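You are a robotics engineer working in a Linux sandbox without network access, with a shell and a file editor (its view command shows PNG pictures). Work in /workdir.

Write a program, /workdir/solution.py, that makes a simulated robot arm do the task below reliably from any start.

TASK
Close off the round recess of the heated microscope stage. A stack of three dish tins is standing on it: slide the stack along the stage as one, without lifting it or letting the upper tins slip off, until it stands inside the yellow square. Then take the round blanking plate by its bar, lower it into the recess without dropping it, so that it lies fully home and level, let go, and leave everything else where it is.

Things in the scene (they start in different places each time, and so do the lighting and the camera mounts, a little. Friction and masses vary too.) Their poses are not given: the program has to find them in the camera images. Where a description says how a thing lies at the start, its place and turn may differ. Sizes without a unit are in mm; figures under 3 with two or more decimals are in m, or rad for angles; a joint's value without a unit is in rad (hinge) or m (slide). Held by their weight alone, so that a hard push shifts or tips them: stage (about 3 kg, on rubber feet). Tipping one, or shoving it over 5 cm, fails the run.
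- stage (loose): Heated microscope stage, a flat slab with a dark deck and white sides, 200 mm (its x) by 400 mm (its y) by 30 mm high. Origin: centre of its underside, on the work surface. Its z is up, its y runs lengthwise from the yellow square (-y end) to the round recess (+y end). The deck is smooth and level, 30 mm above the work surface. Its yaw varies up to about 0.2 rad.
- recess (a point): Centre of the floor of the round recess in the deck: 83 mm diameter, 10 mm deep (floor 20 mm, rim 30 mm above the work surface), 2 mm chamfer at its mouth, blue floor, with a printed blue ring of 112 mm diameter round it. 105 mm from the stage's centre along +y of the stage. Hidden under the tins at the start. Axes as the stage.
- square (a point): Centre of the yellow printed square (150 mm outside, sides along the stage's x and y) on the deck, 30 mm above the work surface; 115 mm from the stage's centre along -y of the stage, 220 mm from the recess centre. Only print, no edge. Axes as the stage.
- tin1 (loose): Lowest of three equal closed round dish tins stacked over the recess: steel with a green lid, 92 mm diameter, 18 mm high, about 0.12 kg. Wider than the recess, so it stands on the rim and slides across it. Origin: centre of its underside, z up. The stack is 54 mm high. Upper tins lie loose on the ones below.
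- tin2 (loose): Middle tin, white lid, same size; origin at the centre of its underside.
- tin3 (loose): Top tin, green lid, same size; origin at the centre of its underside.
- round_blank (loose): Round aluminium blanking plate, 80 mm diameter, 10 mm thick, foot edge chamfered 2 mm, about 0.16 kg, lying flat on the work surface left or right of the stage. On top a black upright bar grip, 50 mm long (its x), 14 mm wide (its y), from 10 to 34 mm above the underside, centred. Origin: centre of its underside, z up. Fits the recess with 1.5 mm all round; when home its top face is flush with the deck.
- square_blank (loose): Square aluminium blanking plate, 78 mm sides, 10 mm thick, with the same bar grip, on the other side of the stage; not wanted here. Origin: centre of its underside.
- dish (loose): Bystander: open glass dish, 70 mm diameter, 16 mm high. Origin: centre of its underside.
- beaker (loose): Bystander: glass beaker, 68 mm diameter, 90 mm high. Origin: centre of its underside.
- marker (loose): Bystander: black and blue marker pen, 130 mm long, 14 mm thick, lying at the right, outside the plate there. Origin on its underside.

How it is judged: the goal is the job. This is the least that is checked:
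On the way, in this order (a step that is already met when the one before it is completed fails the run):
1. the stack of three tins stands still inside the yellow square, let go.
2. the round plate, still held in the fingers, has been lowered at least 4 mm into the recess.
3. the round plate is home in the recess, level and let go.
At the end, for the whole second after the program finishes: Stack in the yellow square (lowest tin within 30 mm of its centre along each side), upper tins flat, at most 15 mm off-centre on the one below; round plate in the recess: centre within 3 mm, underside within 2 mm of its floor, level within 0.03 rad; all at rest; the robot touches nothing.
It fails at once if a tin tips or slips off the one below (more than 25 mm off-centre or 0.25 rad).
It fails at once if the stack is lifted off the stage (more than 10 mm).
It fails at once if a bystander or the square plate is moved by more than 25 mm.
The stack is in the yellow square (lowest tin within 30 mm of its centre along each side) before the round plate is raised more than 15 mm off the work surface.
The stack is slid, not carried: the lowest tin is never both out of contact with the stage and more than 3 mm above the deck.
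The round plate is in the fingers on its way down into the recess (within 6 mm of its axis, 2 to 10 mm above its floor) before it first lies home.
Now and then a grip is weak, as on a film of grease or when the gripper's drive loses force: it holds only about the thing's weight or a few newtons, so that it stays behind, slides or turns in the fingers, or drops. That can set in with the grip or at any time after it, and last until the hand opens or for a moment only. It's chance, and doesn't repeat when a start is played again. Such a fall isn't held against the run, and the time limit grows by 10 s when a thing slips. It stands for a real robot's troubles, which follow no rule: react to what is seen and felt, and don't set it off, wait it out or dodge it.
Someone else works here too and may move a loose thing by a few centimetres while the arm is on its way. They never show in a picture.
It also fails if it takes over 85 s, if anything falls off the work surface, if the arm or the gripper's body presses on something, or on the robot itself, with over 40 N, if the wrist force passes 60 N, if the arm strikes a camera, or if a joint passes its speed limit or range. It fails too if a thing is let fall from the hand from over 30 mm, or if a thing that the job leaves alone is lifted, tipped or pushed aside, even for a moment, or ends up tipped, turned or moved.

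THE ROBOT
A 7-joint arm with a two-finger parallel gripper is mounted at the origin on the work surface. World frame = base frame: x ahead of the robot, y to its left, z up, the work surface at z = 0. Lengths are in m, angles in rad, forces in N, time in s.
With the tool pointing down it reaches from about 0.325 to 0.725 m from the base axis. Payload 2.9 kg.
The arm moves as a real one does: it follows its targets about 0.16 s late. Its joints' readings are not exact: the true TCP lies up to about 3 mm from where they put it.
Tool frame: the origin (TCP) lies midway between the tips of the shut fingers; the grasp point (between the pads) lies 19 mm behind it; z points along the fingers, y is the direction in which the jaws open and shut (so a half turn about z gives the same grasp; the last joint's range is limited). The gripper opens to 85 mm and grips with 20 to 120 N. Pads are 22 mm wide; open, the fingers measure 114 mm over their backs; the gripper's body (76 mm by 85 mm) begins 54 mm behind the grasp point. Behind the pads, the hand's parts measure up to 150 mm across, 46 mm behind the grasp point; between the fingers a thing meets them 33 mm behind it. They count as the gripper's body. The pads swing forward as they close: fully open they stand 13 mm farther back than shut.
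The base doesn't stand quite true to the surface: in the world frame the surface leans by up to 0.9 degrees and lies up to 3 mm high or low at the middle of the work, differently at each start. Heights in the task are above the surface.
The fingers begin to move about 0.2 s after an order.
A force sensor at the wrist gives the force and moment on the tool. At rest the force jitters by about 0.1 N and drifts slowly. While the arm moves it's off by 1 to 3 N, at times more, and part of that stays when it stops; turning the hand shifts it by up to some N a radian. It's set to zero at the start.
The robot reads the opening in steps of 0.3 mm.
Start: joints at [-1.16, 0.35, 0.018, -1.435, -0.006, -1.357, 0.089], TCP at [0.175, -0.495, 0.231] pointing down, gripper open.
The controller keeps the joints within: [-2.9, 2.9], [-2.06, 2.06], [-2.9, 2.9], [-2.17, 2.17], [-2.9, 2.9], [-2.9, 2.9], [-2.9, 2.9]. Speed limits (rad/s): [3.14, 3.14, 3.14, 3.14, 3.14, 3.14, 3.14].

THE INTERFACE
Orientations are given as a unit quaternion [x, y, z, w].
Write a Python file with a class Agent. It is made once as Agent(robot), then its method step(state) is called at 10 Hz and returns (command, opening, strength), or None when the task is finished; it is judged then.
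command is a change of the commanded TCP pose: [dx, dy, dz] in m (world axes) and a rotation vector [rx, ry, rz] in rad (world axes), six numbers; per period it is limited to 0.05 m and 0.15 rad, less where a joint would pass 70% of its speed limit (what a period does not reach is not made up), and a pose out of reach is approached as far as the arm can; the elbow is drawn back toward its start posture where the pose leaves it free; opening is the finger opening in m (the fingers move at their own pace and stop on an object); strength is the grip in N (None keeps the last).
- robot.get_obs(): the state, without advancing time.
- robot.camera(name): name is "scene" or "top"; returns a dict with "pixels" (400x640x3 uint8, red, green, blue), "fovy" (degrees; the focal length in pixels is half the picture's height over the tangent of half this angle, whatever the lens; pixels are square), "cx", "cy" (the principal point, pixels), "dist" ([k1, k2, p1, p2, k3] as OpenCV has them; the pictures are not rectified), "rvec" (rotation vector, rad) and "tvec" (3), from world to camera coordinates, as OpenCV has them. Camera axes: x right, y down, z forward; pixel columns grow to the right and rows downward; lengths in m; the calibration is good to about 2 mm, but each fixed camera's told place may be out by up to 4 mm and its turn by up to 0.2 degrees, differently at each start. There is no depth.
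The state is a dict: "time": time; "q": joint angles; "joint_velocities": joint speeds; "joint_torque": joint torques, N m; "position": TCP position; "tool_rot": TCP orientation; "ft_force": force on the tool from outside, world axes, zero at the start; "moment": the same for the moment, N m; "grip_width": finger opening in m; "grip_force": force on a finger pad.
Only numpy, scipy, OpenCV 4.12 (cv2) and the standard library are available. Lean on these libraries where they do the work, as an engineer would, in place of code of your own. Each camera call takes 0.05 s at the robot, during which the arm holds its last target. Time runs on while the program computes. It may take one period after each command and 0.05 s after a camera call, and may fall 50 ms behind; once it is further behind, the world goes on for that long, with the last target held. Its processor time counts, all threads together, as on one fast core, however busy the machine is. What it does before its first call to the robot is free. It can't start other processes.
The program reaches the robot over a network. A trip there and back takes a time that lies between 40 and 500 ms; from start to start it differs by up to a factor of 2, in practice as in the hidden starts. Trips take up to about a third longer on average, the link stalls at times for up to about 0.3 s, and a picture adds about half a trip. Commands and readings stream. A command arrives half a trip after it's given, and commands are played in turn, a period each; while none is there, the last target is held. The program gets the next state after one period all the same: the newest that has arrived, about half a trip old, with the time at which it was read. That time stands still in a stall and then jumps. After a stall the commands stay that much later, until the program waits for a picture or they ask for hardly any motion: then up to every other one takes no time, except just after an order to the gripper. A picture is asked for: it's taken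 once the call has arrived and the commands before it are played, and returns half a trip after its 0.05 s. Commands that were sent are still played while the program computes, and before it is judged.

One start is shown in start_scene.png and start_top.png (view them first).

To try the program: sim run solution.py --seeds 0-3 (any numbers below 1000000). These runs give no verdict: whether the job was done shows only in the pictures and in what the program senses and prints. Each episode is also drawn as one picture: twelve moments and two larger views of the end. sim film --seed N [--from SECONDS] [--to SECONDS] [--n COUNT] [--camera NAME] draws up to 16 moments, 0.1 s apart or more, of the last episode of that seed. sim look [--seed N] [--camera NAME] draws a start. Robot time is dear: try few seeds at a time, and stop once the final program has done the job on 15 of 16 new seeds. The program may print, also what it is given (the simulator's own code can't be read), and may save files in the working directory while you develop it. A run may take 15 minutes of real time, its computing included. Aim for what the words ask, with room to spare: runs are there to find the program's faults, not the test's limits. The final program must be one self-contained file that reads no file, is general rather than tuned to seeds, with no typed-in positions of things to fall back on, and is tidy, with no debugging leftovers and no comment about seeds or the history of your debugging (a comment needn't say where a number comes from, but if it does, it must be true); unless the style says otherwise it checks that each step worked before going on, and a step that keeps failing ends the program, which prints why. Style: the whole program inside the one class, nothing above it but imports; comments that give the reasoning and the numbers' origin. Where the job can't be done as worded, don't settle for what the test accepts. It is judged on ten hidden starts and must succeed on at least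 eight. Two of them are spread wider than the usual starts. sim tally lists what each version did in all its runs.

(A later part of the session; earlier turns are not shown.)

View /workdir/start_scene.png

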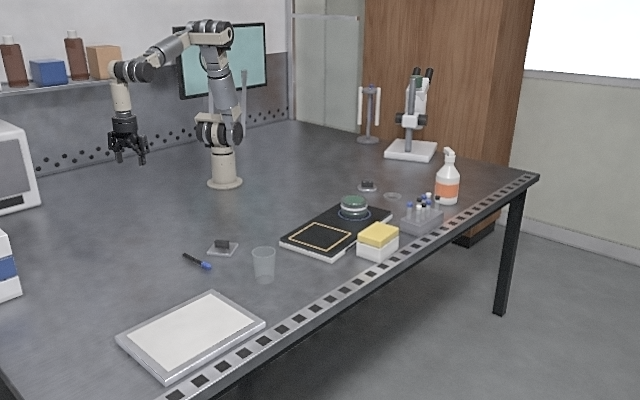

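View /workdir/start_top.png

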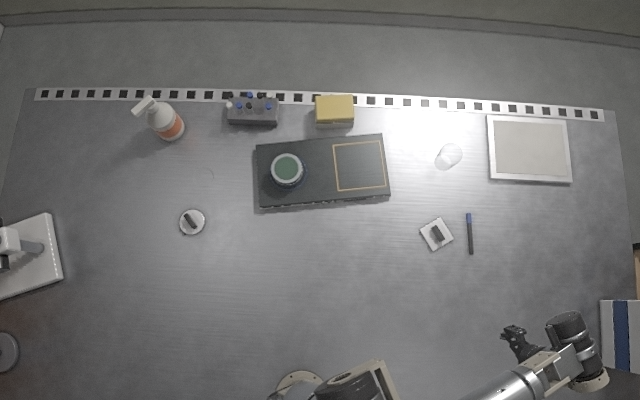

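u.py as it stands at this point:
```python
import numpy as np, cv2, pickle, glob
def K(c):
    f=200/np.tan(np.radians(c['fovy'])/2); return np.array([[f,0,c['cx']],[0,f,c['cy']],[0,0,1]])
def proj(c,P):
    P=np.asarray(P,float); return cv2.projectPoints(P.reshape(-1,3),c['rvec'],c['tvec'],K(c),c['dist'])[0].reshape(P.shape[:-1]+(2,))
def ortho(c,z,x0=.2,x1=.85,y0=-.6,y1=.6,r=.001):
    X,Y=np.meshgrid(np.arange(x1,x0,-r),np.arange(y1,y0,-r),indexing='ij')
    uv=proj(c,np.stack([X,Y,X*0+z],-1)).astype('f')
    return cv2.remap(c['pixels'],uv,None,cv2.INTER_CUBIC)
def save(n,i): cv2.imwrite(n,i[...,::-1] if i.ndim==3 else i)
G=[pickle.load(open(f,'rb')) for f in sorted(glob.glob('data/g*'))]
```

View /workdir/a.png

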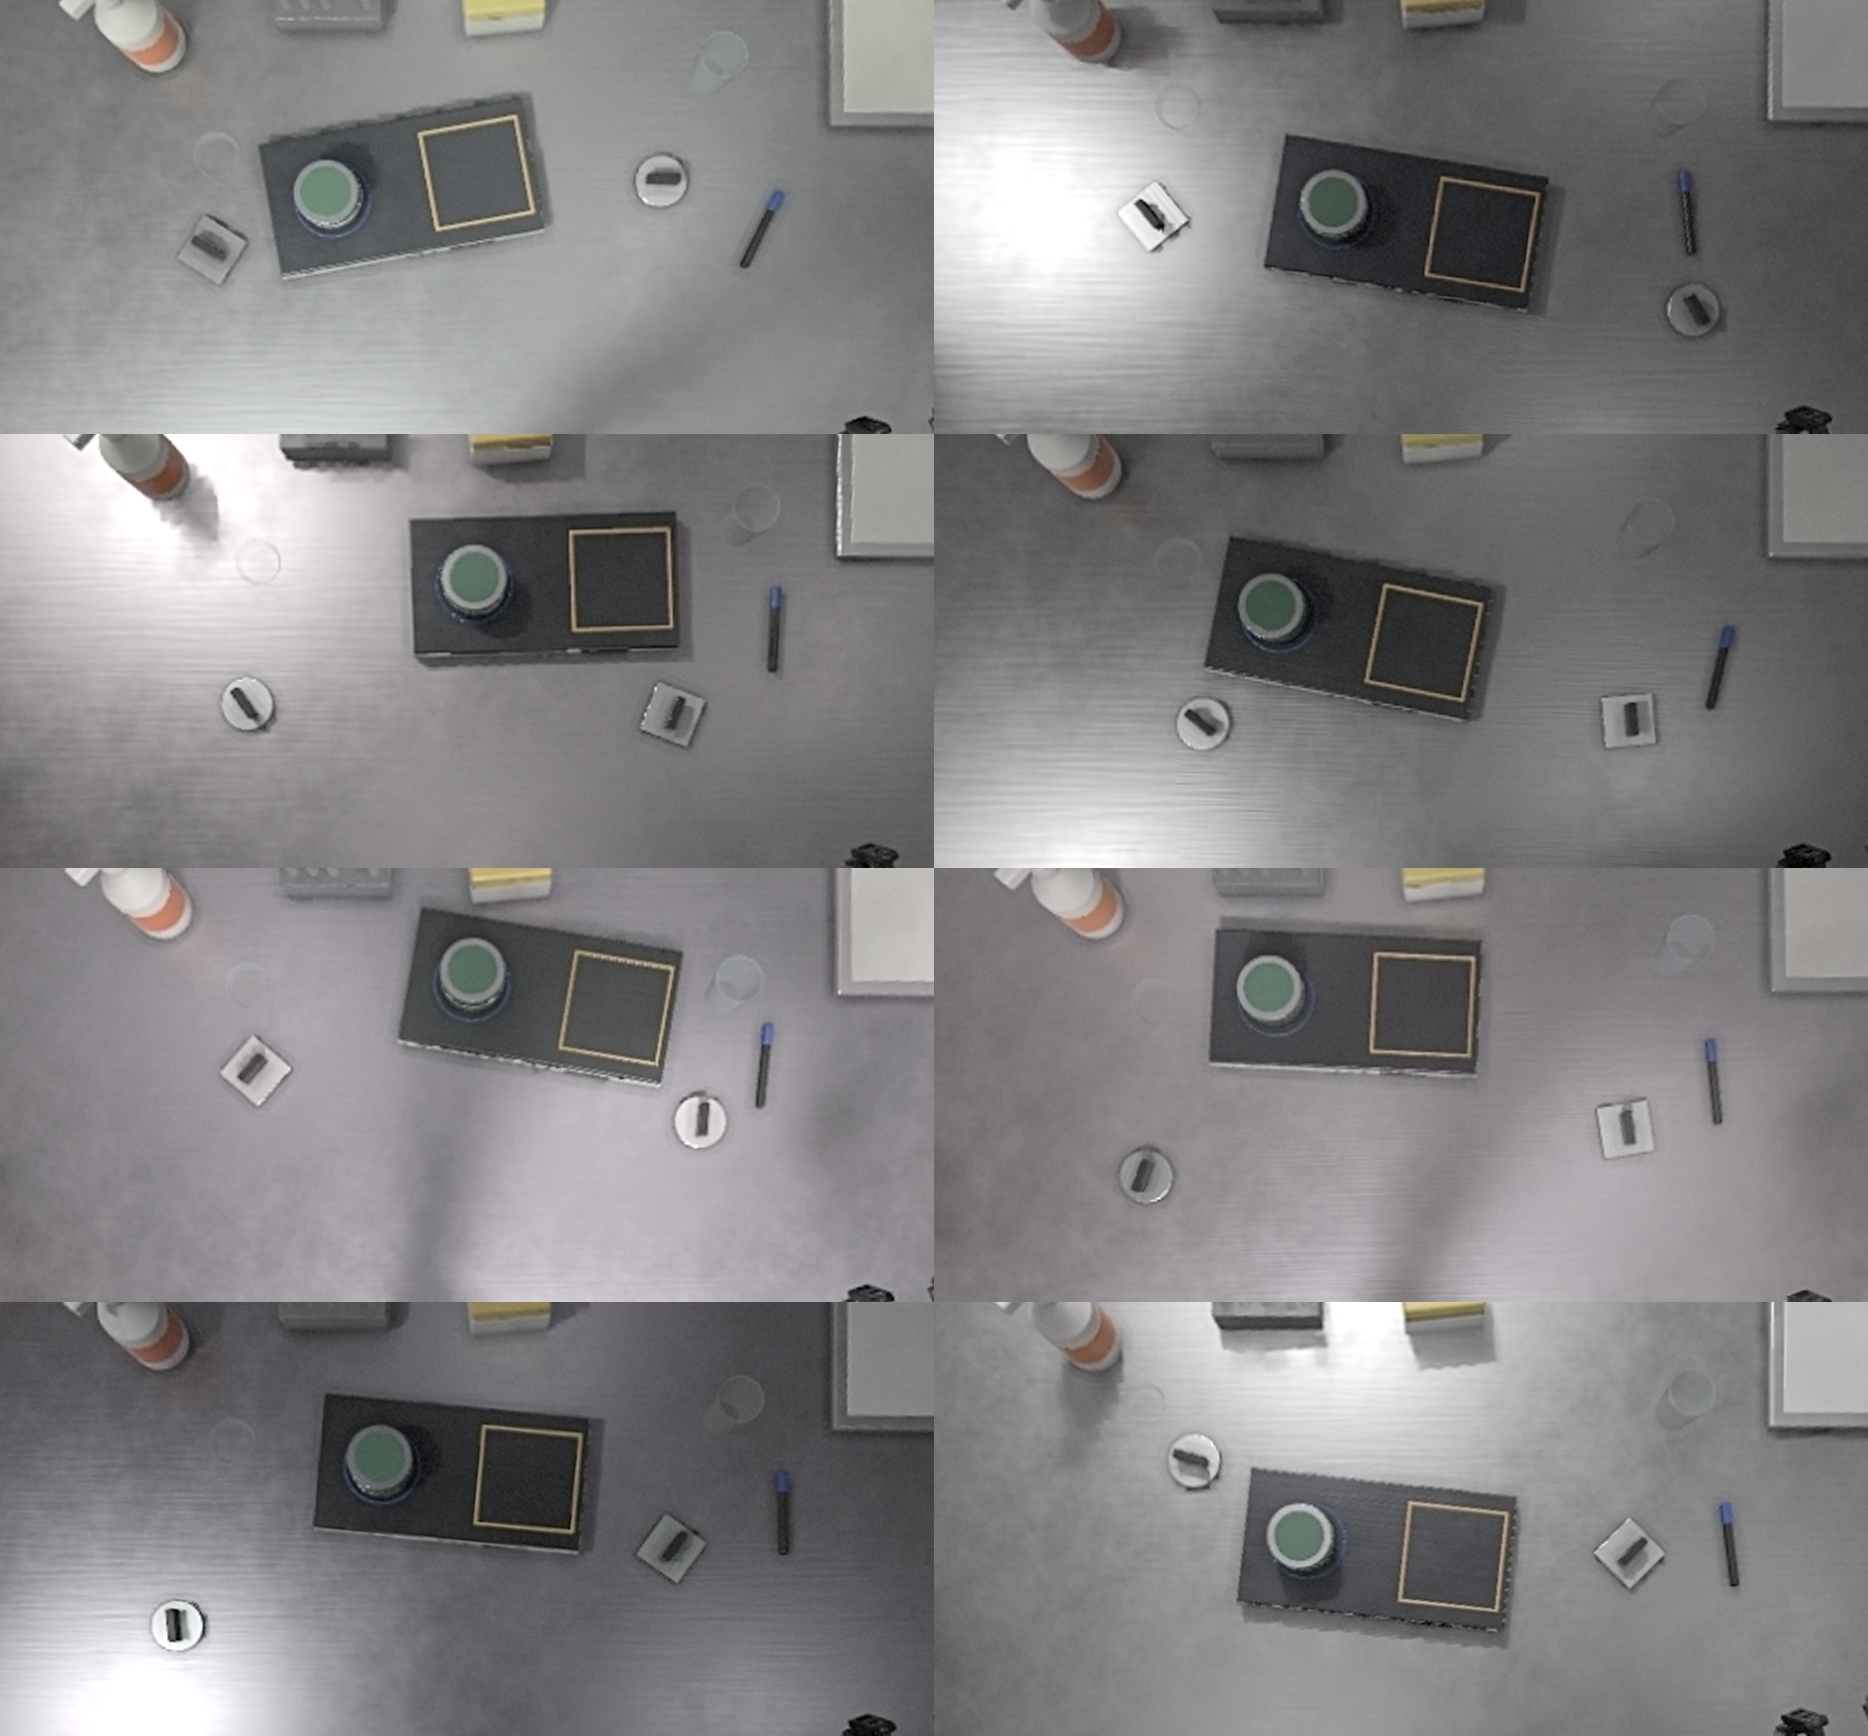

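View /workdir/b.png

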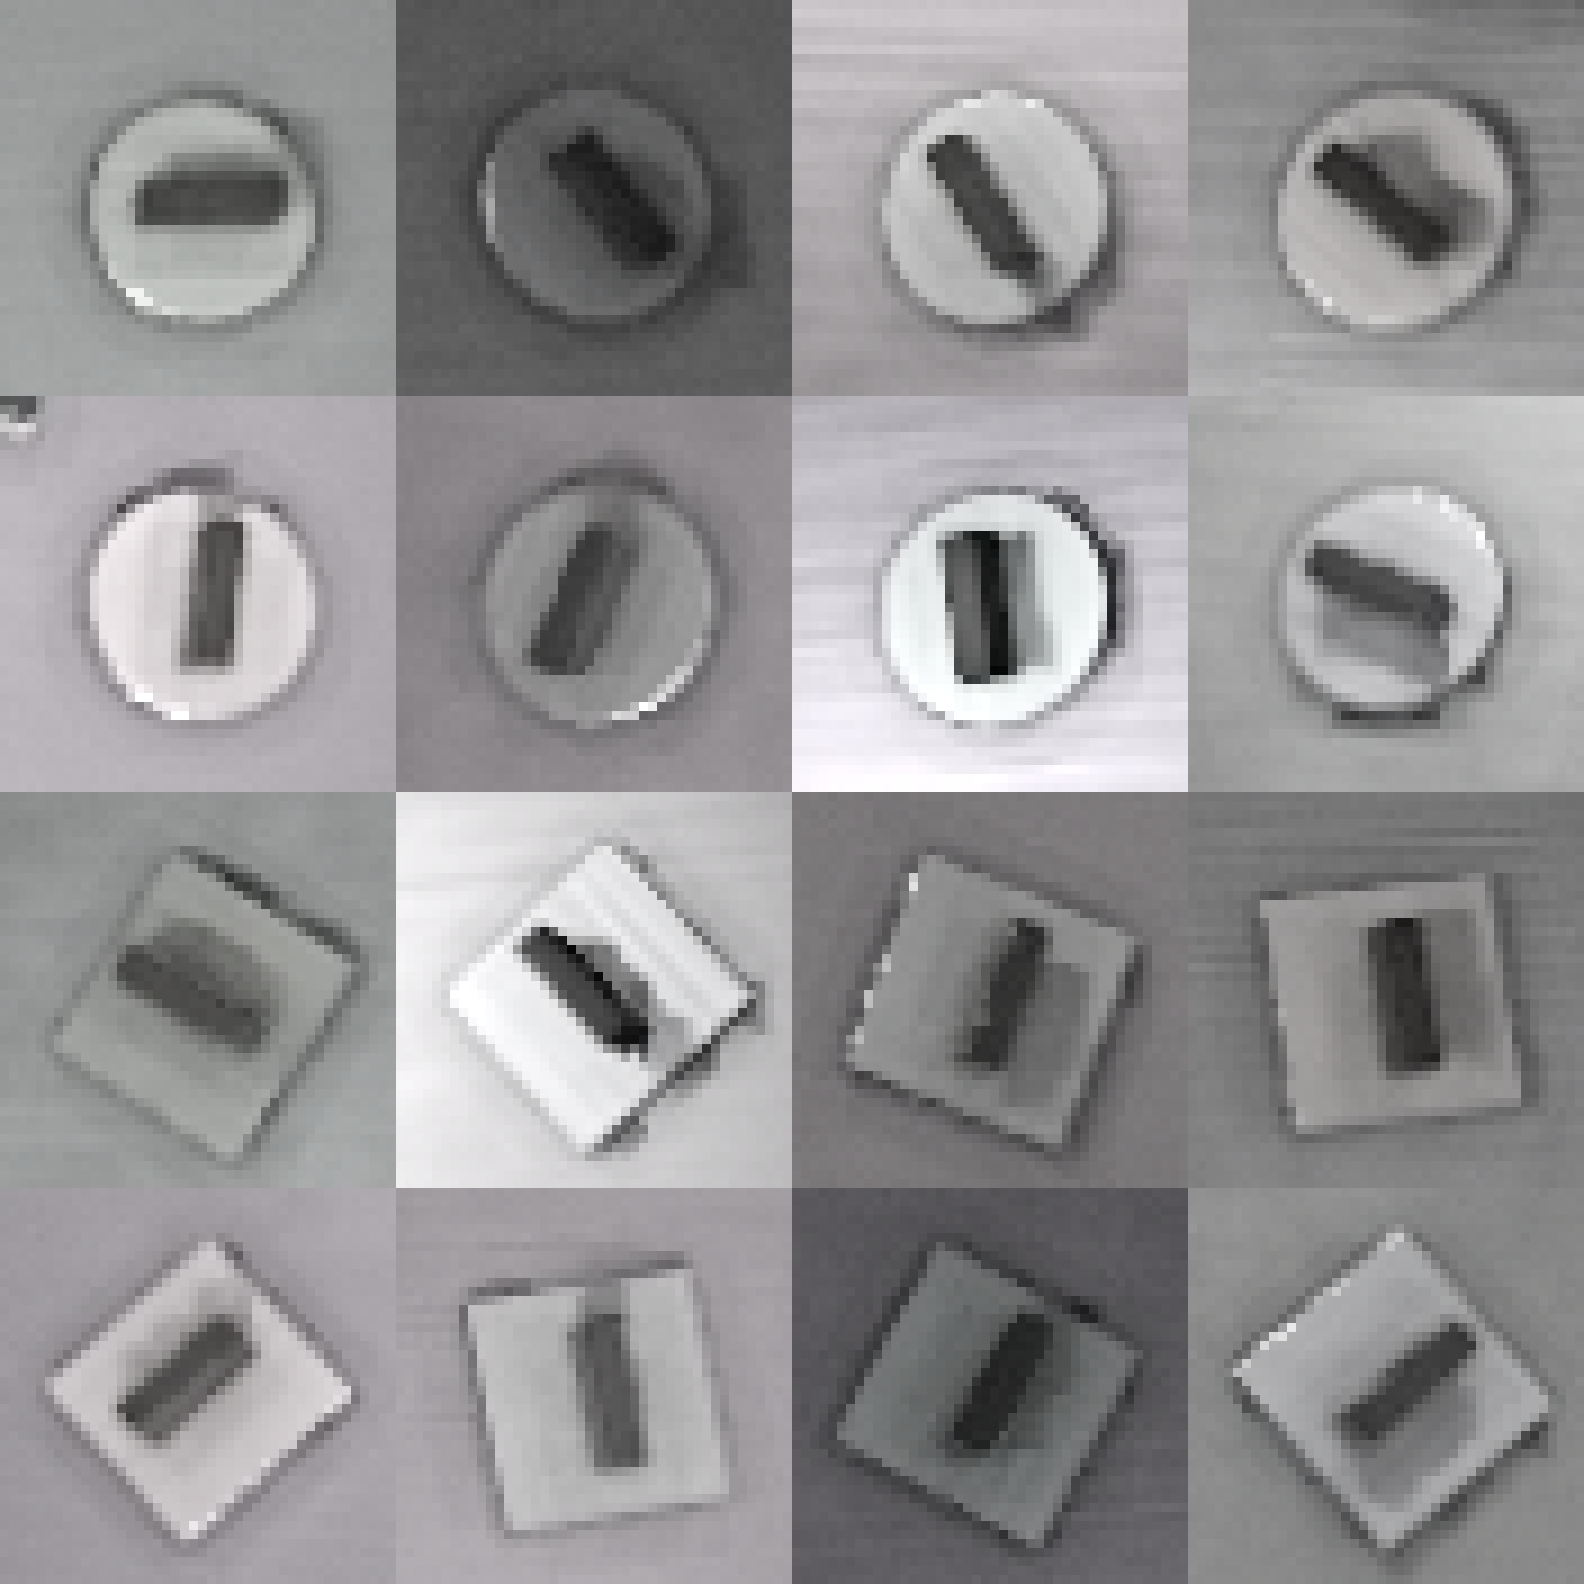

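```bash
cd /workdir; cat > solution.py <<'E'
import cv2
import numpy as np
from scipy.ndimage import map_coordinates
from scipy.optimize import minimize
from scipy.spatial.transform import Rotation


class Agent:
    class Failure(Exception):
        """A step that cannot be made to work; ends the program."""

    PERIOD = 0.1
    DECK = 0.030
    DEPTH = 0.010
    SQUARE_TO_RECESS = 0.220
    TIN_RADIUS = 0.046
    STACK_HEIGHT = 0.054
    PLATE_RADIUS = 0.040
    PLATE_THICKNESS = 0.010
    BAR_WIDTH = 0.014
    BAR_TOP = 0.034
    LID_RADIUS = 0.036
    LINE_WIDTH = 0.006

    PUSH_OPENING = 0.056
    BAR_OPENING = 0.046
    GRIP = 60.0

    def __init__(self, robot):
        cv2.setNumThreads(1)
        self.robot = robot
        self.state = None
        self.target = self.attitude = None
        self.opening = self.PUSH_OPENING
        self.levels = []
        self.job = self.run()

    def step(self, state):
        self.state = state
        if self.target is None:
            self.target = self.position()
            self.attitude = Rotation.from_quat(state["tool_rot"])
        try:
            return next(self.job), self.opening, self.GRIP
        except StopIteration:
            return None

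    # ---- vision
    @staticmethod
    def heading(angle):
        return np.array([np.cos(angle), np.sin(angle)])

    def circle(self, centre, radius, z):
        ring = centre + radius * self.heading(np.linspace(0, 2 * np.pi, 40, endpoint=False)).T
        return np.c_[ring, np.full(len(ring), z)]

    def rectangle(self, centre, yaw, length, width, z):
        along, across = self.heading(yaw) * length / 2, self.heading(yaw + np.pi / 2) * width / 2
        return np.array([[*(centre + i * along + j * across), z]
                         for i, j in ((1, 1), (-1, 1), (-1, -1), (1, -1))])

    def picture(self, name="top"):
        view = dict(self.robot.camera(name))
        rgb = view["pixels"].astype(np.float32)
        focal = len(rgb) / 2 / np.tan(np.radians(view["fovy"]) / 2)
        view["K"] = np.array([[focal, 0, view["cx"]], [0, focal, view["cy"]], [0, 0, 1]])
        for key in ("rvec", "tvec", "dist"):
            view[key] = np.asarray(view[key], float)
        view["R"] = cv2.Rodrigues(view["rvec"])[0]
        red, green, blue = cv2.split(np.log(rgb + 15))
        view["light"] = np.log(cv2.cvtColor(rgb, cv2.COLOR_RGB2GRAY) + 15)
        view["yellow"] = (red + green) / 2 - blue
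        view["green"] = green - (red + blue) / 2
        view["eye"] = -view["R"].T @ view["tvec"]
        return view

    @staticmethod
    def plan_view(view, channel, z):
        cell, corner, size = 0.002, np.array([0.15, -0.75]), (340, 750)
        grid = np.array([[cell, 0, corner[0]], [0, cell, corner[1]], [0, 0, z]])
        to_camera = view["R"] @ grid + np.outer(view["tvec"], [0, 0, 1])
        maps = cv2.initUndistortRectifyMap(view["K"], view["dist"], np.linalg.inv(to_camera),
                                           np.eye(3), size, cv2.CV_32FC1)
        plan = cv2.remap(view[channel], *maps, cv2.INTER_LINEAR, borderMode=cv2.BORDER_REPLICATE)
        return plan, corner, cell

    @staticmethod
    def outline(view, channel, points, scale):
        pixels = cv2.projectPoints(points, view["rvec"], view["tvec"], view["K"], view["dist"])[0]
        hull = pixels[cv2.convexHull(pixels.astype(np.float32), returnPoints=False)[:, 0], 0]
        sides = np.roll(hull, -1, axis=0) - hull
        lengths = np.linalg.norm(sides, axis=1)
        inward = 0.7 * np.c_[-sides[:, 1], sides[:, 0]] / lengths[:, None]
        count = 120 // len(points)
        edge = hull + sides * ((np.arange(count) + 0.5) / count)[:, None, None]
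        probes = np.array([edge + inward, edge - inward])
        inside, outside = map_coordinates(view[channel], [probes[..., 1], probes[..., 0]],
                                          order=1, mode="nearest")
        return np.tanh((inside - outside) / scale).mean(axis=0) @ lengths / lengths.sum()

    @staticmethod
    def refine(score, start, steps):
        start, steps = np.asarray(start, float), np.asarray(steps)
        simplex = np.vstack([np.zeros(len(start)), np.eye(len(start))])
        best = minimize(lambda u: -score(start + u * steps), simplex[0], method="Nelder-Mead",
                        options=dict(initial_simplex=simplex, xatol=0.05, fatol=0.01, maxfev=100))
        return start + best.x * steps, -best.fun

    def level(self, xy):
        """Height of the work surface at xy."""
        if not self.levels:
            return 0.0
        known = np.array(self.levels)
        a = known[:, :2] - known[0, :2]
        b = xy - known[0, :2]
        gram = 0.004 ** 2 + 0.008 ** 2 * a @ a.T + 0.0007 ** 2 * np.eye(len(a))
        return (0.004 ** 2 + 0.008 ** 2 * a @ b) @ np.linalg.solve(gram, known[:, 2])

    def find_stage(self, view):
        plan, corner, cell = self.plan_view(view, "yellow", self.DECK)
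        lines = np.minimum(cv2.morphologyEx(plan, cv2.MORPH_TOPHAT, np.ones((11, 11))), 0.25)
        lines = cv2.pyrDown(lines)
        matches = []
        for yaw in np.arange(-0.48, 0.49, 0.06):
            pattern = np.zeros((61, 61), np.uint8)
            corners = self.rectangle(np.zeros(2), yaw, 0.144, 0.144, 0)[:, :2] / (2 * cell) + 30
            cv2.polylines(pattern, [np.int32(corners * 16)], True, 255, 1, cv2.LINE_AA, 4)
            pattern = np.float32(pattern / pattern.sum())
            _, peak, _, at = cv2.minMaxLoc(cv2.filter2D(lines, -1, pattern - pattern.mean()))
            matches.append((peak, *(corner + 2 * cell * np.array(at)), yaw))
        guess = np.array(max(matches)[1:])
        z = self.level(guess[:2]) + self.DECK
        inner = 0.150 - 2 * self.LINE_WIDTH

        def fit(p):
            return (self.outline(view, "light", self.rectangle(p[:2], p[2], 0.150, 0.150, z), 0.4)
                    - self.outline(view, "light", self.rectangle(p[:2], p[2], inner, inner, z), 0.4)) / 2

        pose, quality = self.refine(fit, guess, [0.002, 0.002, 0.02])
        self.note("stage", pose, quality, max(matches)[0])
        if quality < 0.2:
            return None
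        return pose[:2], pose[:2] + self.SQUARE_TO_RECESS * self.heading(pose[2] + np.pi / 2)

    def find_stack(self, view, square, recess):
        z = self.level(recess) + self.DECK + self.STACK_HEIGHT
        plan, corner, cell = self.plan_view(view, "green", z)
        radius = np.hypot(*np.mgrid[-25:26, -25:26]) * cell
        lid, rim = radius < self.LID_RADIUS, abs(radius - 0.044) < 0.005
        response = cv2.filter2D(plan, -1, np.float32(lid / lid.sum() - rim / rim.sum()))
        deck = np.zeros(plan.shape, np.uint8)
        cv2.line(deck, *np.int32((np.array([square, recess]) - corner) / cell).tolist(), 1, int(0.2 / cell))
        _, peak, _, at = cv2.minMaxLoc(response, deck)
        centre, quality = self.refine(
            lambda p: self.outline(view, "green", self.circle(p, self.LID_RADIUS, z), 0.1)
            + self.outline(view, "light", self.circle(p, self.TIN_RADIUS - 0.001, z), 0.4),
            corner + cell * np.array(at), [0.002, 0.002])
        self.note("stack", centre, quality, peak, centre - corner - cell * np.array(at))
        return centre if peak > 0.06 and quality > 0.5 else None

    def find_plate(self, view, base, near=None):
        plan, corner, cell = self.plan_view(view, "light", base + self.PLATE_THICKNESS)
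        gx, gy = cv2.Sobel(plan, -1, 1, 0), cv2.Sobel(plan, -1, 0, 1)
        norm = np.hypot(gx, gy) + 0.15
        dy, dx = np.mgrid[-23:24, -23:24] * cell
        rim = np.exp(-((np.hypot(dx, dy) - self.PLATE_RADIUS) / 0.002) ** 2)
        rim /= -rim.sum() * self.PLATE_RADIUS
        response = (cv2.filter2D(gx / norm, -1, np.float32(rim * dx))
                    + cv2.filter2D(gy / norm, -1, np.float32(rim * dy)))
        for _ in range(4):
            _, peak, _, at = cv2.minMaxLoc(response)
            cv2.circle(response, at, 15, 0, -1)
            plate = self.fit_plate(view, corner + cell * np.array(at), base)
            if plate is not None:
                return plate
        return None

    def fit_plate(self, view, guess, base):
        z = self.level(guess) + base
        top = z + self.PLATE_THICKNESS
        centre, roundness = self.refine(
            lambda p: self.outline(view, "light", self.circle(p, self.PLATE_RADIUS, top), 0.15),
            guess, [0.002, 0.002])

        def bar(yaw):
            box = [self.rectangle(centre, yaw, 0.050, self.BAR_WIDTH, h) for h in (top, z + self.BAR_TOP)]
            return -self.outline(view, "light", np.vstack(box), 0.4)

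        yaw, darkness = self.refine(lambda p: bar(p[0]), [max(np.arange(0, np.pi, 0.1), key=bar)], [0.05])
        self.note("plate", centre, yaw, roundness, darkness)
        return (centre, yaw[0]) if roundness > 0.5 and darkness > 0.3 else None

    def note(self, *a):
        pass

    # ---- motion
    def position(self):
        return np.array(self.state["position"], float)

    def wrench(self):
        return np.r_[self.state["ft_force"], self.state["moment"]]

    def order(self, target, attitude=None):
        attitude = self.attitude if attitude is None else attitude
        command = np.r_[target - self.target, (attitude * self.attitude.inv()).as_rotvec()]
        self.target, self.attitude = np.array(target, float), attitude
        return command

    def hold(self, periods):
        readings = []
        for _ in range(periods):
            yield np.zeros(6)
            readings.append(self.wrench())
        return np.mean(readings, axis=0)

    def settle(self):
        for _ in range(20):
            before, then = self.position(), self.state["time"]
            yield np.zeros(6)
            if (self.state["time"] > then and np.linalg.norm(self.position() - before) < 0.0004
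                    and np.linalg.norm(self.position() - self.target) < 0.003):
                return

    def move(self, goal, yaw=None, speed=0.45, accel=1.2):
        start, first = self.target, self.attitude
        way = np.asarray(goal) - start
        last = first if yaw is None else Rotation.from_euler("xz", [np.pi, yaw])
        turn = (last * first.inv()).as_rotvec()
        length = np.linalg.norm(way)
        duration = max(1.5 * length / speed, np.sqrt(6 * length / accel), 1.5 * np.linalg.norm(turn) / 1.2)
        for u in np.linspace(0, 1, int(duration / self.PERIOD) + 2)[1:]:
            share = u * u * (3 - 2 * u)
            yield self.order(start + share * way, Rotation.from_rotvec(share * turn) * first)

    def touch(self, lowest):
        yield from self.settle()
        rest = yield from self.hold(2)
        while self.wrench()[2] - rest[2] < 5:
            if self.position()[2] < lowest:
                return None
            z = max(self.target[2] - 0.001, self.position()[2] - 0.005)
            yield self.order(np.r_[self.target[:2], z])
        yield from self.hold(6)
        return self.position()[2]

    def run(self):
        view = self.picture()
        square, recess = self.find_stage(view)
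        stack = self.find_stack(view, square, recess)
        plate, pyaw = self.find_plate(view, 0)
        d = (square - stack) / np.linalg.norm(square - stack)
        yaw = np.arctan2(d[1], d[0])
        yield from self.move([*(stack - d * 0.074), 0.14], yaw)
        yield from self.settle()
        view = self.picture(); self.picture("scene")
        square, recess = self.find_stage(view)
        stack = self.find_stack(view, square, recess)
        yield from self.move([*(stack - d * 0.074), 0.11], yaw)
        yield from self.move([*(stack - d * 0.074), 0.04], yaw)
        z = yield from self.touch(0.01)
        self.note("touch", z)
        yield from self.move([*(stack - d * 0.074), z + 0.007], yaw)
        view = self.picture(); self.picture("scene")
        stack = self.find_stack(view, square, recess)
        yield from self.move([*(stack - d * 0.04), z + 0.007], speed=0.03)
        yield from self.move([*(square - d * 0.0475), z + 0.007], speed=0.07)
        yield from self.settle()
        self.picture(); self.picture("scene")
        yield from self.move([*(square - d * 0.08), z + 0.007])
        z2 = yield from self.touch(0.01)
        self.note("touch", z2)
        yield from self.move([*(square - d * 0.08), 0.13])
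        az = np.arctan2(plate[1], plate[0])
        side = self.heading(az + np.pi / 2) * np.sign(az)
        pyaw = (pyaw - az / 2 + np.pi / 2) % np.pi - np.pi / 2 + az / 2
        self.opening = self.BAR_OPENING
        yield from self.move([*(plate + side * 0.06), 0.13], pyaw)
        yield from self.settle()
        view = self.picture(); self.picture("scene")
        square, recess = self.find_stage(view)
        stack = self.find_stack(view, square, recess)
        plate, pyaw = self.find_plate(view, 0)
        pyaw = (pyaw - az / 2 + np.pi / 2) % np.pi - np.pi / 2 + az / 2
        yield from self.move([*plate, 0.06], pyaw)
        yield from self.settle()
        self.picture(); self.picture("scene")
        yield from self.move([*plate, 0.022], pyaw)
        zp = yield from self.touch(-0.01)
        self.note("touch", zp)
        yield from self.move([*plate, zp + 0.007])
        self.opening = 0
        yield from self.hold(12)
        self.picture(); self.picture("scene")
        yield from self.move([*plate, 0.13])
        yield from self.move([*recess, 0.13], speed=0.25)
        yield from self.move([*recess, z + 0.022])
        yield from self.settle()
        self.picture(); self.picture("scene")
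        zi = yield from self.touch(z - 0.003)
        self.note("touch", zi, "depth", z + 0.017 - zi)
        yield from self.hold(5)
        self.opening = 0.04
        yield from self.hold(10)
        yield from self.move([*recess, 0.13])
        yield from self.move([*(recess + [0, 0.12]), 0.13])
        yield from self.settle()
        view = self.picture(); self.picture("scene")
        self.note("recess", self.find_stage(view)[1])
        self.find_plate(view, 0.02)
E
cat > off.py <<'E'
from u import *
import time, solution
np.set_printoptions(precision=4,suppress=True,linewidth=200)
class R:
    def camera(s,n): return s.c
class A(solution.Agent):
    def note(s,*a): print('  ',*[np.round(x,4) if not isinstance(x,str) else x for x in a])
r=R();a=A(r)
def V(c): r.c=c; return a.picture()
if __name__=='__main__':
  for g in G:
    for c in g['top']:
        t=time.process_time();v=V(c);s=a.find_stage(v);a.find_stack(v,*s);a.find_plate(v,0);print(time.process_time()-t)
E
python3 off.py
cat > mk.py <<'E'
import sys
src=open('solution.py').read()
extra=open(sys.argv[2]).read() if len(sys.argv)>2 else ''
open('dev.py','w').write(src+'''
import pickle, os, traceback
Base=Agent
class Rec:
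    def __init__(s,r,a): s.r=r; s.a=a
    def get_obs(s): return s.r.get_obs()
    def camera(s,n):
        c=s.r.camera(n); s.a.L['pics'].append((s.a.state['time'],n,c)); return c
class Agent(Base):
    def __init__(s,r):
        s.L={'pics':[],'st':[]}; super().__init__(Rec(r,s))
    def note(s,*a): print('%5.1f'%s.state['time'],*[x if x is None or isinstance(x,str) else np.round(x,4) for x in a])
    def step(s,st):
        try: o=super().step(st)
        except Exception: print(traceback.format_exc()); o=None
        s.L['st'].append(dict(st,target=s.target.copy(),opening=s.opening))
        if o is None or len(s.L['st'])%100==0:
            n='data/TAG_%05d.pkl'%(abs(s.L['pics'][0][2]['tvec'][1])*1e8%1e5)
            pickle.dump(s.L,open(n,'wb'))
            if o is None or len(s.L['st'])==100: print(n)
        return o
'''.replace('TAG',sys.argv[1])+extra)
E
```

```text
   stage [ 0.5911 -0.0138  0.1802] 0.8514 0.0955
   stack [0.5509 0.2009] 1.1379 0.1288 [-0.0011  0.0009]
   plate [ 0.5835 -0.2954] [1.5578] 0.8937 0.7307
0.1267496680000001
   stage [ 0.5911 -0.0138  0.1802] 0.8516 0.0949
   stack [0.551  0.2009] 1.1351 0.1284 [-0.001   0.0009]
   plate [ 0.5836 -0.2954] [1.5563] 0.8986 0.7303
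0.11584677899999996
   stage [ 0.4989 -0.1214 -0.1638] 0.9262 0.1084
   stack [0.5363 0.0961] 1.2592 0.1217 [0.0003 0.0001]
   plate [ 0.3868 -0.445 ] [0.5062] 0.9188 0.6614
0.11232320699999998
   stage [ 0.4989 -0.1215 -0.163 ] 0.9278 0.109
   stack [0.5364 0.0961] 1.2484 0.1209 [0.0004 0.0001]
   plate [ 0.3868 -0.445 ] [0.5125] 0.9286 0.6674
0.11339988699999992
   stage [ 0.6322 -0.231   0.0323] 0.9068 0.0854
   stack [ 0.6206 -0.0117] 1.2552 0.1299 [0.0006 0.0003]
   plate [0.4476 0.3362] [0.6234] 0.8409 0.8403
0.10988152399999995
   stage [ 0.6322 -0.231   0.033 ] 0.9049 0.0854
   stack [ 0.6206 -0.0116] 1.2597 0.1297 [0.0006 0.0004]
   plate [0.4477 0.3362] [0.6203] 0.8401 0.8394
0.10977013499999999
   stage [ 0.5373 -0.0341 -0.1966] 0.9009 0.1075
   stack [0.5791 0.1842] 1.2832 0.1369 [-0.0009  0.0002]
   plate [0.4177 0.3031] [0.8859] 0.9292 0.76
0.11324082700000004
   stage [ 0.5373 -0.0341 -0.1964] 0.9024 0.1074
   stack [0.5792 0.1842] 1.2857 0.1373 [-0.0008  0.0002]
   plate [0.4177 0.3031] [0.8844] 0.9307 0.7629
0.11480864800000012
   stage [ 0.6406 -0.224  -0.1689] 0.8325 0.0776
   stack [ 0.6795 -0.0096] 1.2057 0.1275 [-0.0005  0.0004]
   plate [ 0.4726 -0.3548] [3.0438] 0.9184 0.7127
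0.10949496500000011
   stage [ 0.6406 -0.224  -0.1689] 0.8329 0.0779
   stack [ 0.6795 -0.0097] 1.2099 0.1272 [-0.0005  0.0003]
   plate [ 0.4726 -0.3548] [3.0438] 0.9212 0.7119
0.11155442500000001
   stage [ 0.6452 -0.032  -0.0472] 0.8572 0.0744
   stack [0.6556 0.1867] 1.196 0.1217 [-0.0024 -0.0013]
   plate [0.3886 0.3895] [2.7781] 0.8769 0.6684
0.11133801599999993
   stage [ 0.6452 -0.032  -0.0464] 0.8569 0.074
   stack [0.6556 0.1866] 1.2007 0.1225 [-0.0004 -0.0014]
   plate [0.3887 0.3896] [2.7781] 0.8806 0.6715
0.11400173800000024
   stage [ 0.5849 -0.0914 -0.0898] 0.9497 0.0981
   stack [0.6028 0.1239] 1.208 0.147 [-0.0012 -0.0001]
   plate [ 0.4837 -0.3107] [2.4891] 0.5656 0.7093
0.1134352970000001
   stage [ 0.5849 -0.0914 -0.0896] 0.9495 0.0991
   stack [0.6028 0.1239] 1.2016 0.1467 [-0.0012 -0.0001]
   plate [ 0.712 -0.413] [1.1375] 0.4246 0.007
   plate [ 0.4838 -0.3112] [2.4953] 0.5548 0.7381
0.12264184399999989
   stage [ 0.4684 -0.0783 -0.1085] 0.8341 0.0948
   stack [0.4901 0.1429] 1.2275 0.1046 [ 0.0001 -0.0011]
   plate [0.6186 0.3168] [1.2594] 0.8833 0.6669
0.11199183700000015
   stage [ 0.4684 -0.0783 -0.1089] 0.8338 0.0948
   stack [0.4901 0.143 ] 1.2304 0.1047 [ 0.0001 -0.001 ]
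   plate [0.6185 0.3168] [1.2578] 0.8814 0.6681
0.11594392899999972
```

```bash
cd /workdir; python3 - <<'E'
s=open('solution.py').read()
s=s.replace('''        self.note("plate", centre, yaw, roundness, darkness)
        return (centre, yaw[0]) if roundness > 0.5 and''','''        squareness = self.refine(
            lambda p: self.outline(view, "light", self.rectangle(p, yaw[0], 0.078, 0.078, top), 0.15),
            centre, [0.002, 0.002])[1]
        self.note("plate", centre, yaw, roundness, squareness, darkness)
        return (centre, yaw[0]) if roundness > max(0.45, squareness) and''')
open('solution.py','w').write(s)
E
python3 off.py | grep plate; python3 - <<'E'
from off import *
a.note=lambda *x:0
for g in G:
    v=V(g['top'][0]);s=a.find_stage(v);t=a.find_stack(v,*s)
    print(*[a.refine(lambda p:a.outline(v,ch,a.circle(p[:2],p[2],.084),sc),[*t,r0],[.002]*3) for ch,sc,r0 in(('green',.1,.036),('light',.4,.045))])
E
python3 mk.py a; sim run dev.py --seeds 0-1; ls pics
```

```text
   plate [ 0.5835 -0.2954] [1.5578] 0.8937 0.0813 0.7307
   plate [ 0.5836 -0.2954] [1.5563] 0.8986 0.0916 0.7303
   plate [ 0.3868 -0.445 ] [0.5062] 0.9188 0.1289 0.6614
   plate [ 0.3868 -0.445 ] [0.5125] 0.9286 0.1153 0.6674
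   plate [0.4476 0.3362] [0.6234] 0.8409 0.1003 0.8403
   plate [0.4477 0.3362] [0.6203] 0.8401 0.1016 0.8394
   plate [0.4177 0.3031] [0.8859] 0.9292 0.1579 0.76
   plate [0.4177 0.3031] [0.8844] 0.9307 0.1604 0.7629
   plate [ 0.4726 -0.3548] [3.0438] 0.9184 0.1841 0.7127
   plate [ 0.4726 -0.3548] [3.0438] 0.9212 0.1834 0.7119
   plate [0.3886 0.3895] [2.7781] 0.8769 0.2236 0.6684
   plate [0.3887 0.3896] [2.7781] 0.8806 0.2191 0.6715
   plate [ 0.4837 -0.3107] [2.4891] 0.5656 0.9528 0.7093
   plate [ 0.712  -0.4126] [2.2156] 0.38 0.1682 0.018
   plate [0.6003 0.1334] [1.4641] 0.458 0.2849 0.0487
   plate [0.3663 0.4427] [0.1078] 0.6299 0.0648 0.8907
   plate [ 0.712 -0.413] [1.1375] 0.4246 0.1524 0.007
   plate [ 0.4838 -0.3112] [2.4953] 0.5548 0.96 0.7381
   plate [ 0.2075 -0.6887] [0.4922] 0.4413 0.3407 0.0149
   plate [0.6002 0.1332] [1.6172] 0.435 0.3305 0.0567
   plate [0.6186 0.3168] [1.2594] 0.8833 0.1755 0.6669
   plate [0.6185 0.3168] [1.2578] 0.8814 0.1766 0.6681
(array([0.5517, 0.2008, 0.0349]), np.float64(0.4795009875310684)) (array([0.5512, 0.2011, 0.0462]), np.float64(0.7376762905893813))
(array([0.5358, 0.0956, 0.0348]), np.float64(0.4974293311066748)) (array([0.5365, 0.0961, 0.0465]), np.float64(0.8617261034315681))
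(array([ 0.62  , -0.0124,  0.0346]), np.float64(0.5013822349156382)) (array([ 0.6209, -0.0116,  0.0464]), np.float64(0.8525441777836816))
(array([0.58  , 0.1841, 0.0346]), np.float64(0.543992744299273)) (array([0.5795, 0.184 , 0.0469]), np.float64(0.9063447891763741))
(array([ 0.6797, -0.0099,  0.0341]), np.float64(0.5119315300125709)) (array([ 0.6799, -0.0097,  0.0463]), np.float64(0.7998169350536071))
(array([0.6563, 0.1872, 0.0344]), np.float64(0.47617030307221914)) (array([0.6556, 0.1866, 0.0467]), np.float64(0.8477339211563636))
(array([0.6031, 0.1236, 0.0346]), np.float64(0.5237426669284667)) (array([0.6031, 0.1242, 0.0469]), np.float64(0.8202375395712489))
(array([0.4893, 0.1429, 0.0349]), np.float64(0.44902835337363867)) (array([0.4902, 0.1428, 0.0465]), np.float64(0.8823170023104739))
seed 0: ran (58.56 s, 0.33 s of it while the program computed)
  peaks (forces smoothed over 0.04 s; joint_speed as a share of its limit): {'wrist_N': 24.66, 'joint_speed': 0.45}
  printed:
      0.0 stage [ 0.5373 -0.0341 -0.1966] 0.9009 0.1075
      0.0 stack [0.5791 0.1842] 1.2832 0.1369 [-0.0009  0.0002]
      0.0 plate [0.4177 0.3031] [0.8859] 0.9292 0.1579 0.76
      5.1 stage [ 0.5373 -0.0341 -0.1964] 0.8919 0.1055
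      5.1 stack [0.5789 0.1842] 1.2108 0.1379 [-0.0011  0.0002]
    data/a_28836.pkl
     10.9 touch 0.0291
     11.2 stack [0.579  0.1842] 1.2569 0.1353 [-0.001   0.0002]
     25.0 touch 0.0276
     31.2 stage [ 0.5374 -0.0341 -0.196 ] 0.8891 0.104
     31.2 stack [ 0.5352 -0.0354] 1.3191 0.1302 [-0.0008  0.0006]
     31.2 plate [0.418  0.3035] [0.8703] 0.8667 0.1182 0.7801
     39.6 touch 0.0117
     51.7 touch 0.0358 depth 0.0103
     56.8 stage [ 0.5374 -0.0341 -0.1958] 0.8844 0.1041
     56.8 recess [0.5802 0.1817]
     56.8 plate [0.5791 0.183 ] [0.8719] 0.9997 0.3984 0.6609
    data/a_28836.pkl
seed 1: stopped at 85.00 s: out of time (85.0 s, 0.09 s of it while the program computed)
  peaks (forces smoothed over 0.04 s; joint_speed as a share of its limit): {'wrist_N': 1.24, 'joint_speed': 0.41}
  printed:
      0.0 stage [ 0.5911 -0.0138  0.1802] 0.8514 0.0955
      0.0 stack [0.5509 0.2009] 1.1379 0.1288 [-0.0011  0.0009]
      0.0 plate [ 0.5835 -0.2954] [1.5578] 0.8937 0.0813 0.7307
      5.1 stage [ 0.591  -0.0138  0.181 ] 0.8428 0.0942
      5.1 stack [0.5509 0.2009] 1.0839 0.1281 [-0.0011 -0.0011]
    data/a_84383.pkl
seed 0 drawn, picture: /workdir/pics/film_10_0.png
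seed 1 drawn, picture: /workdir/pics/film_10_1.png
2 run
film_10_0.png
film_10_1.png
```

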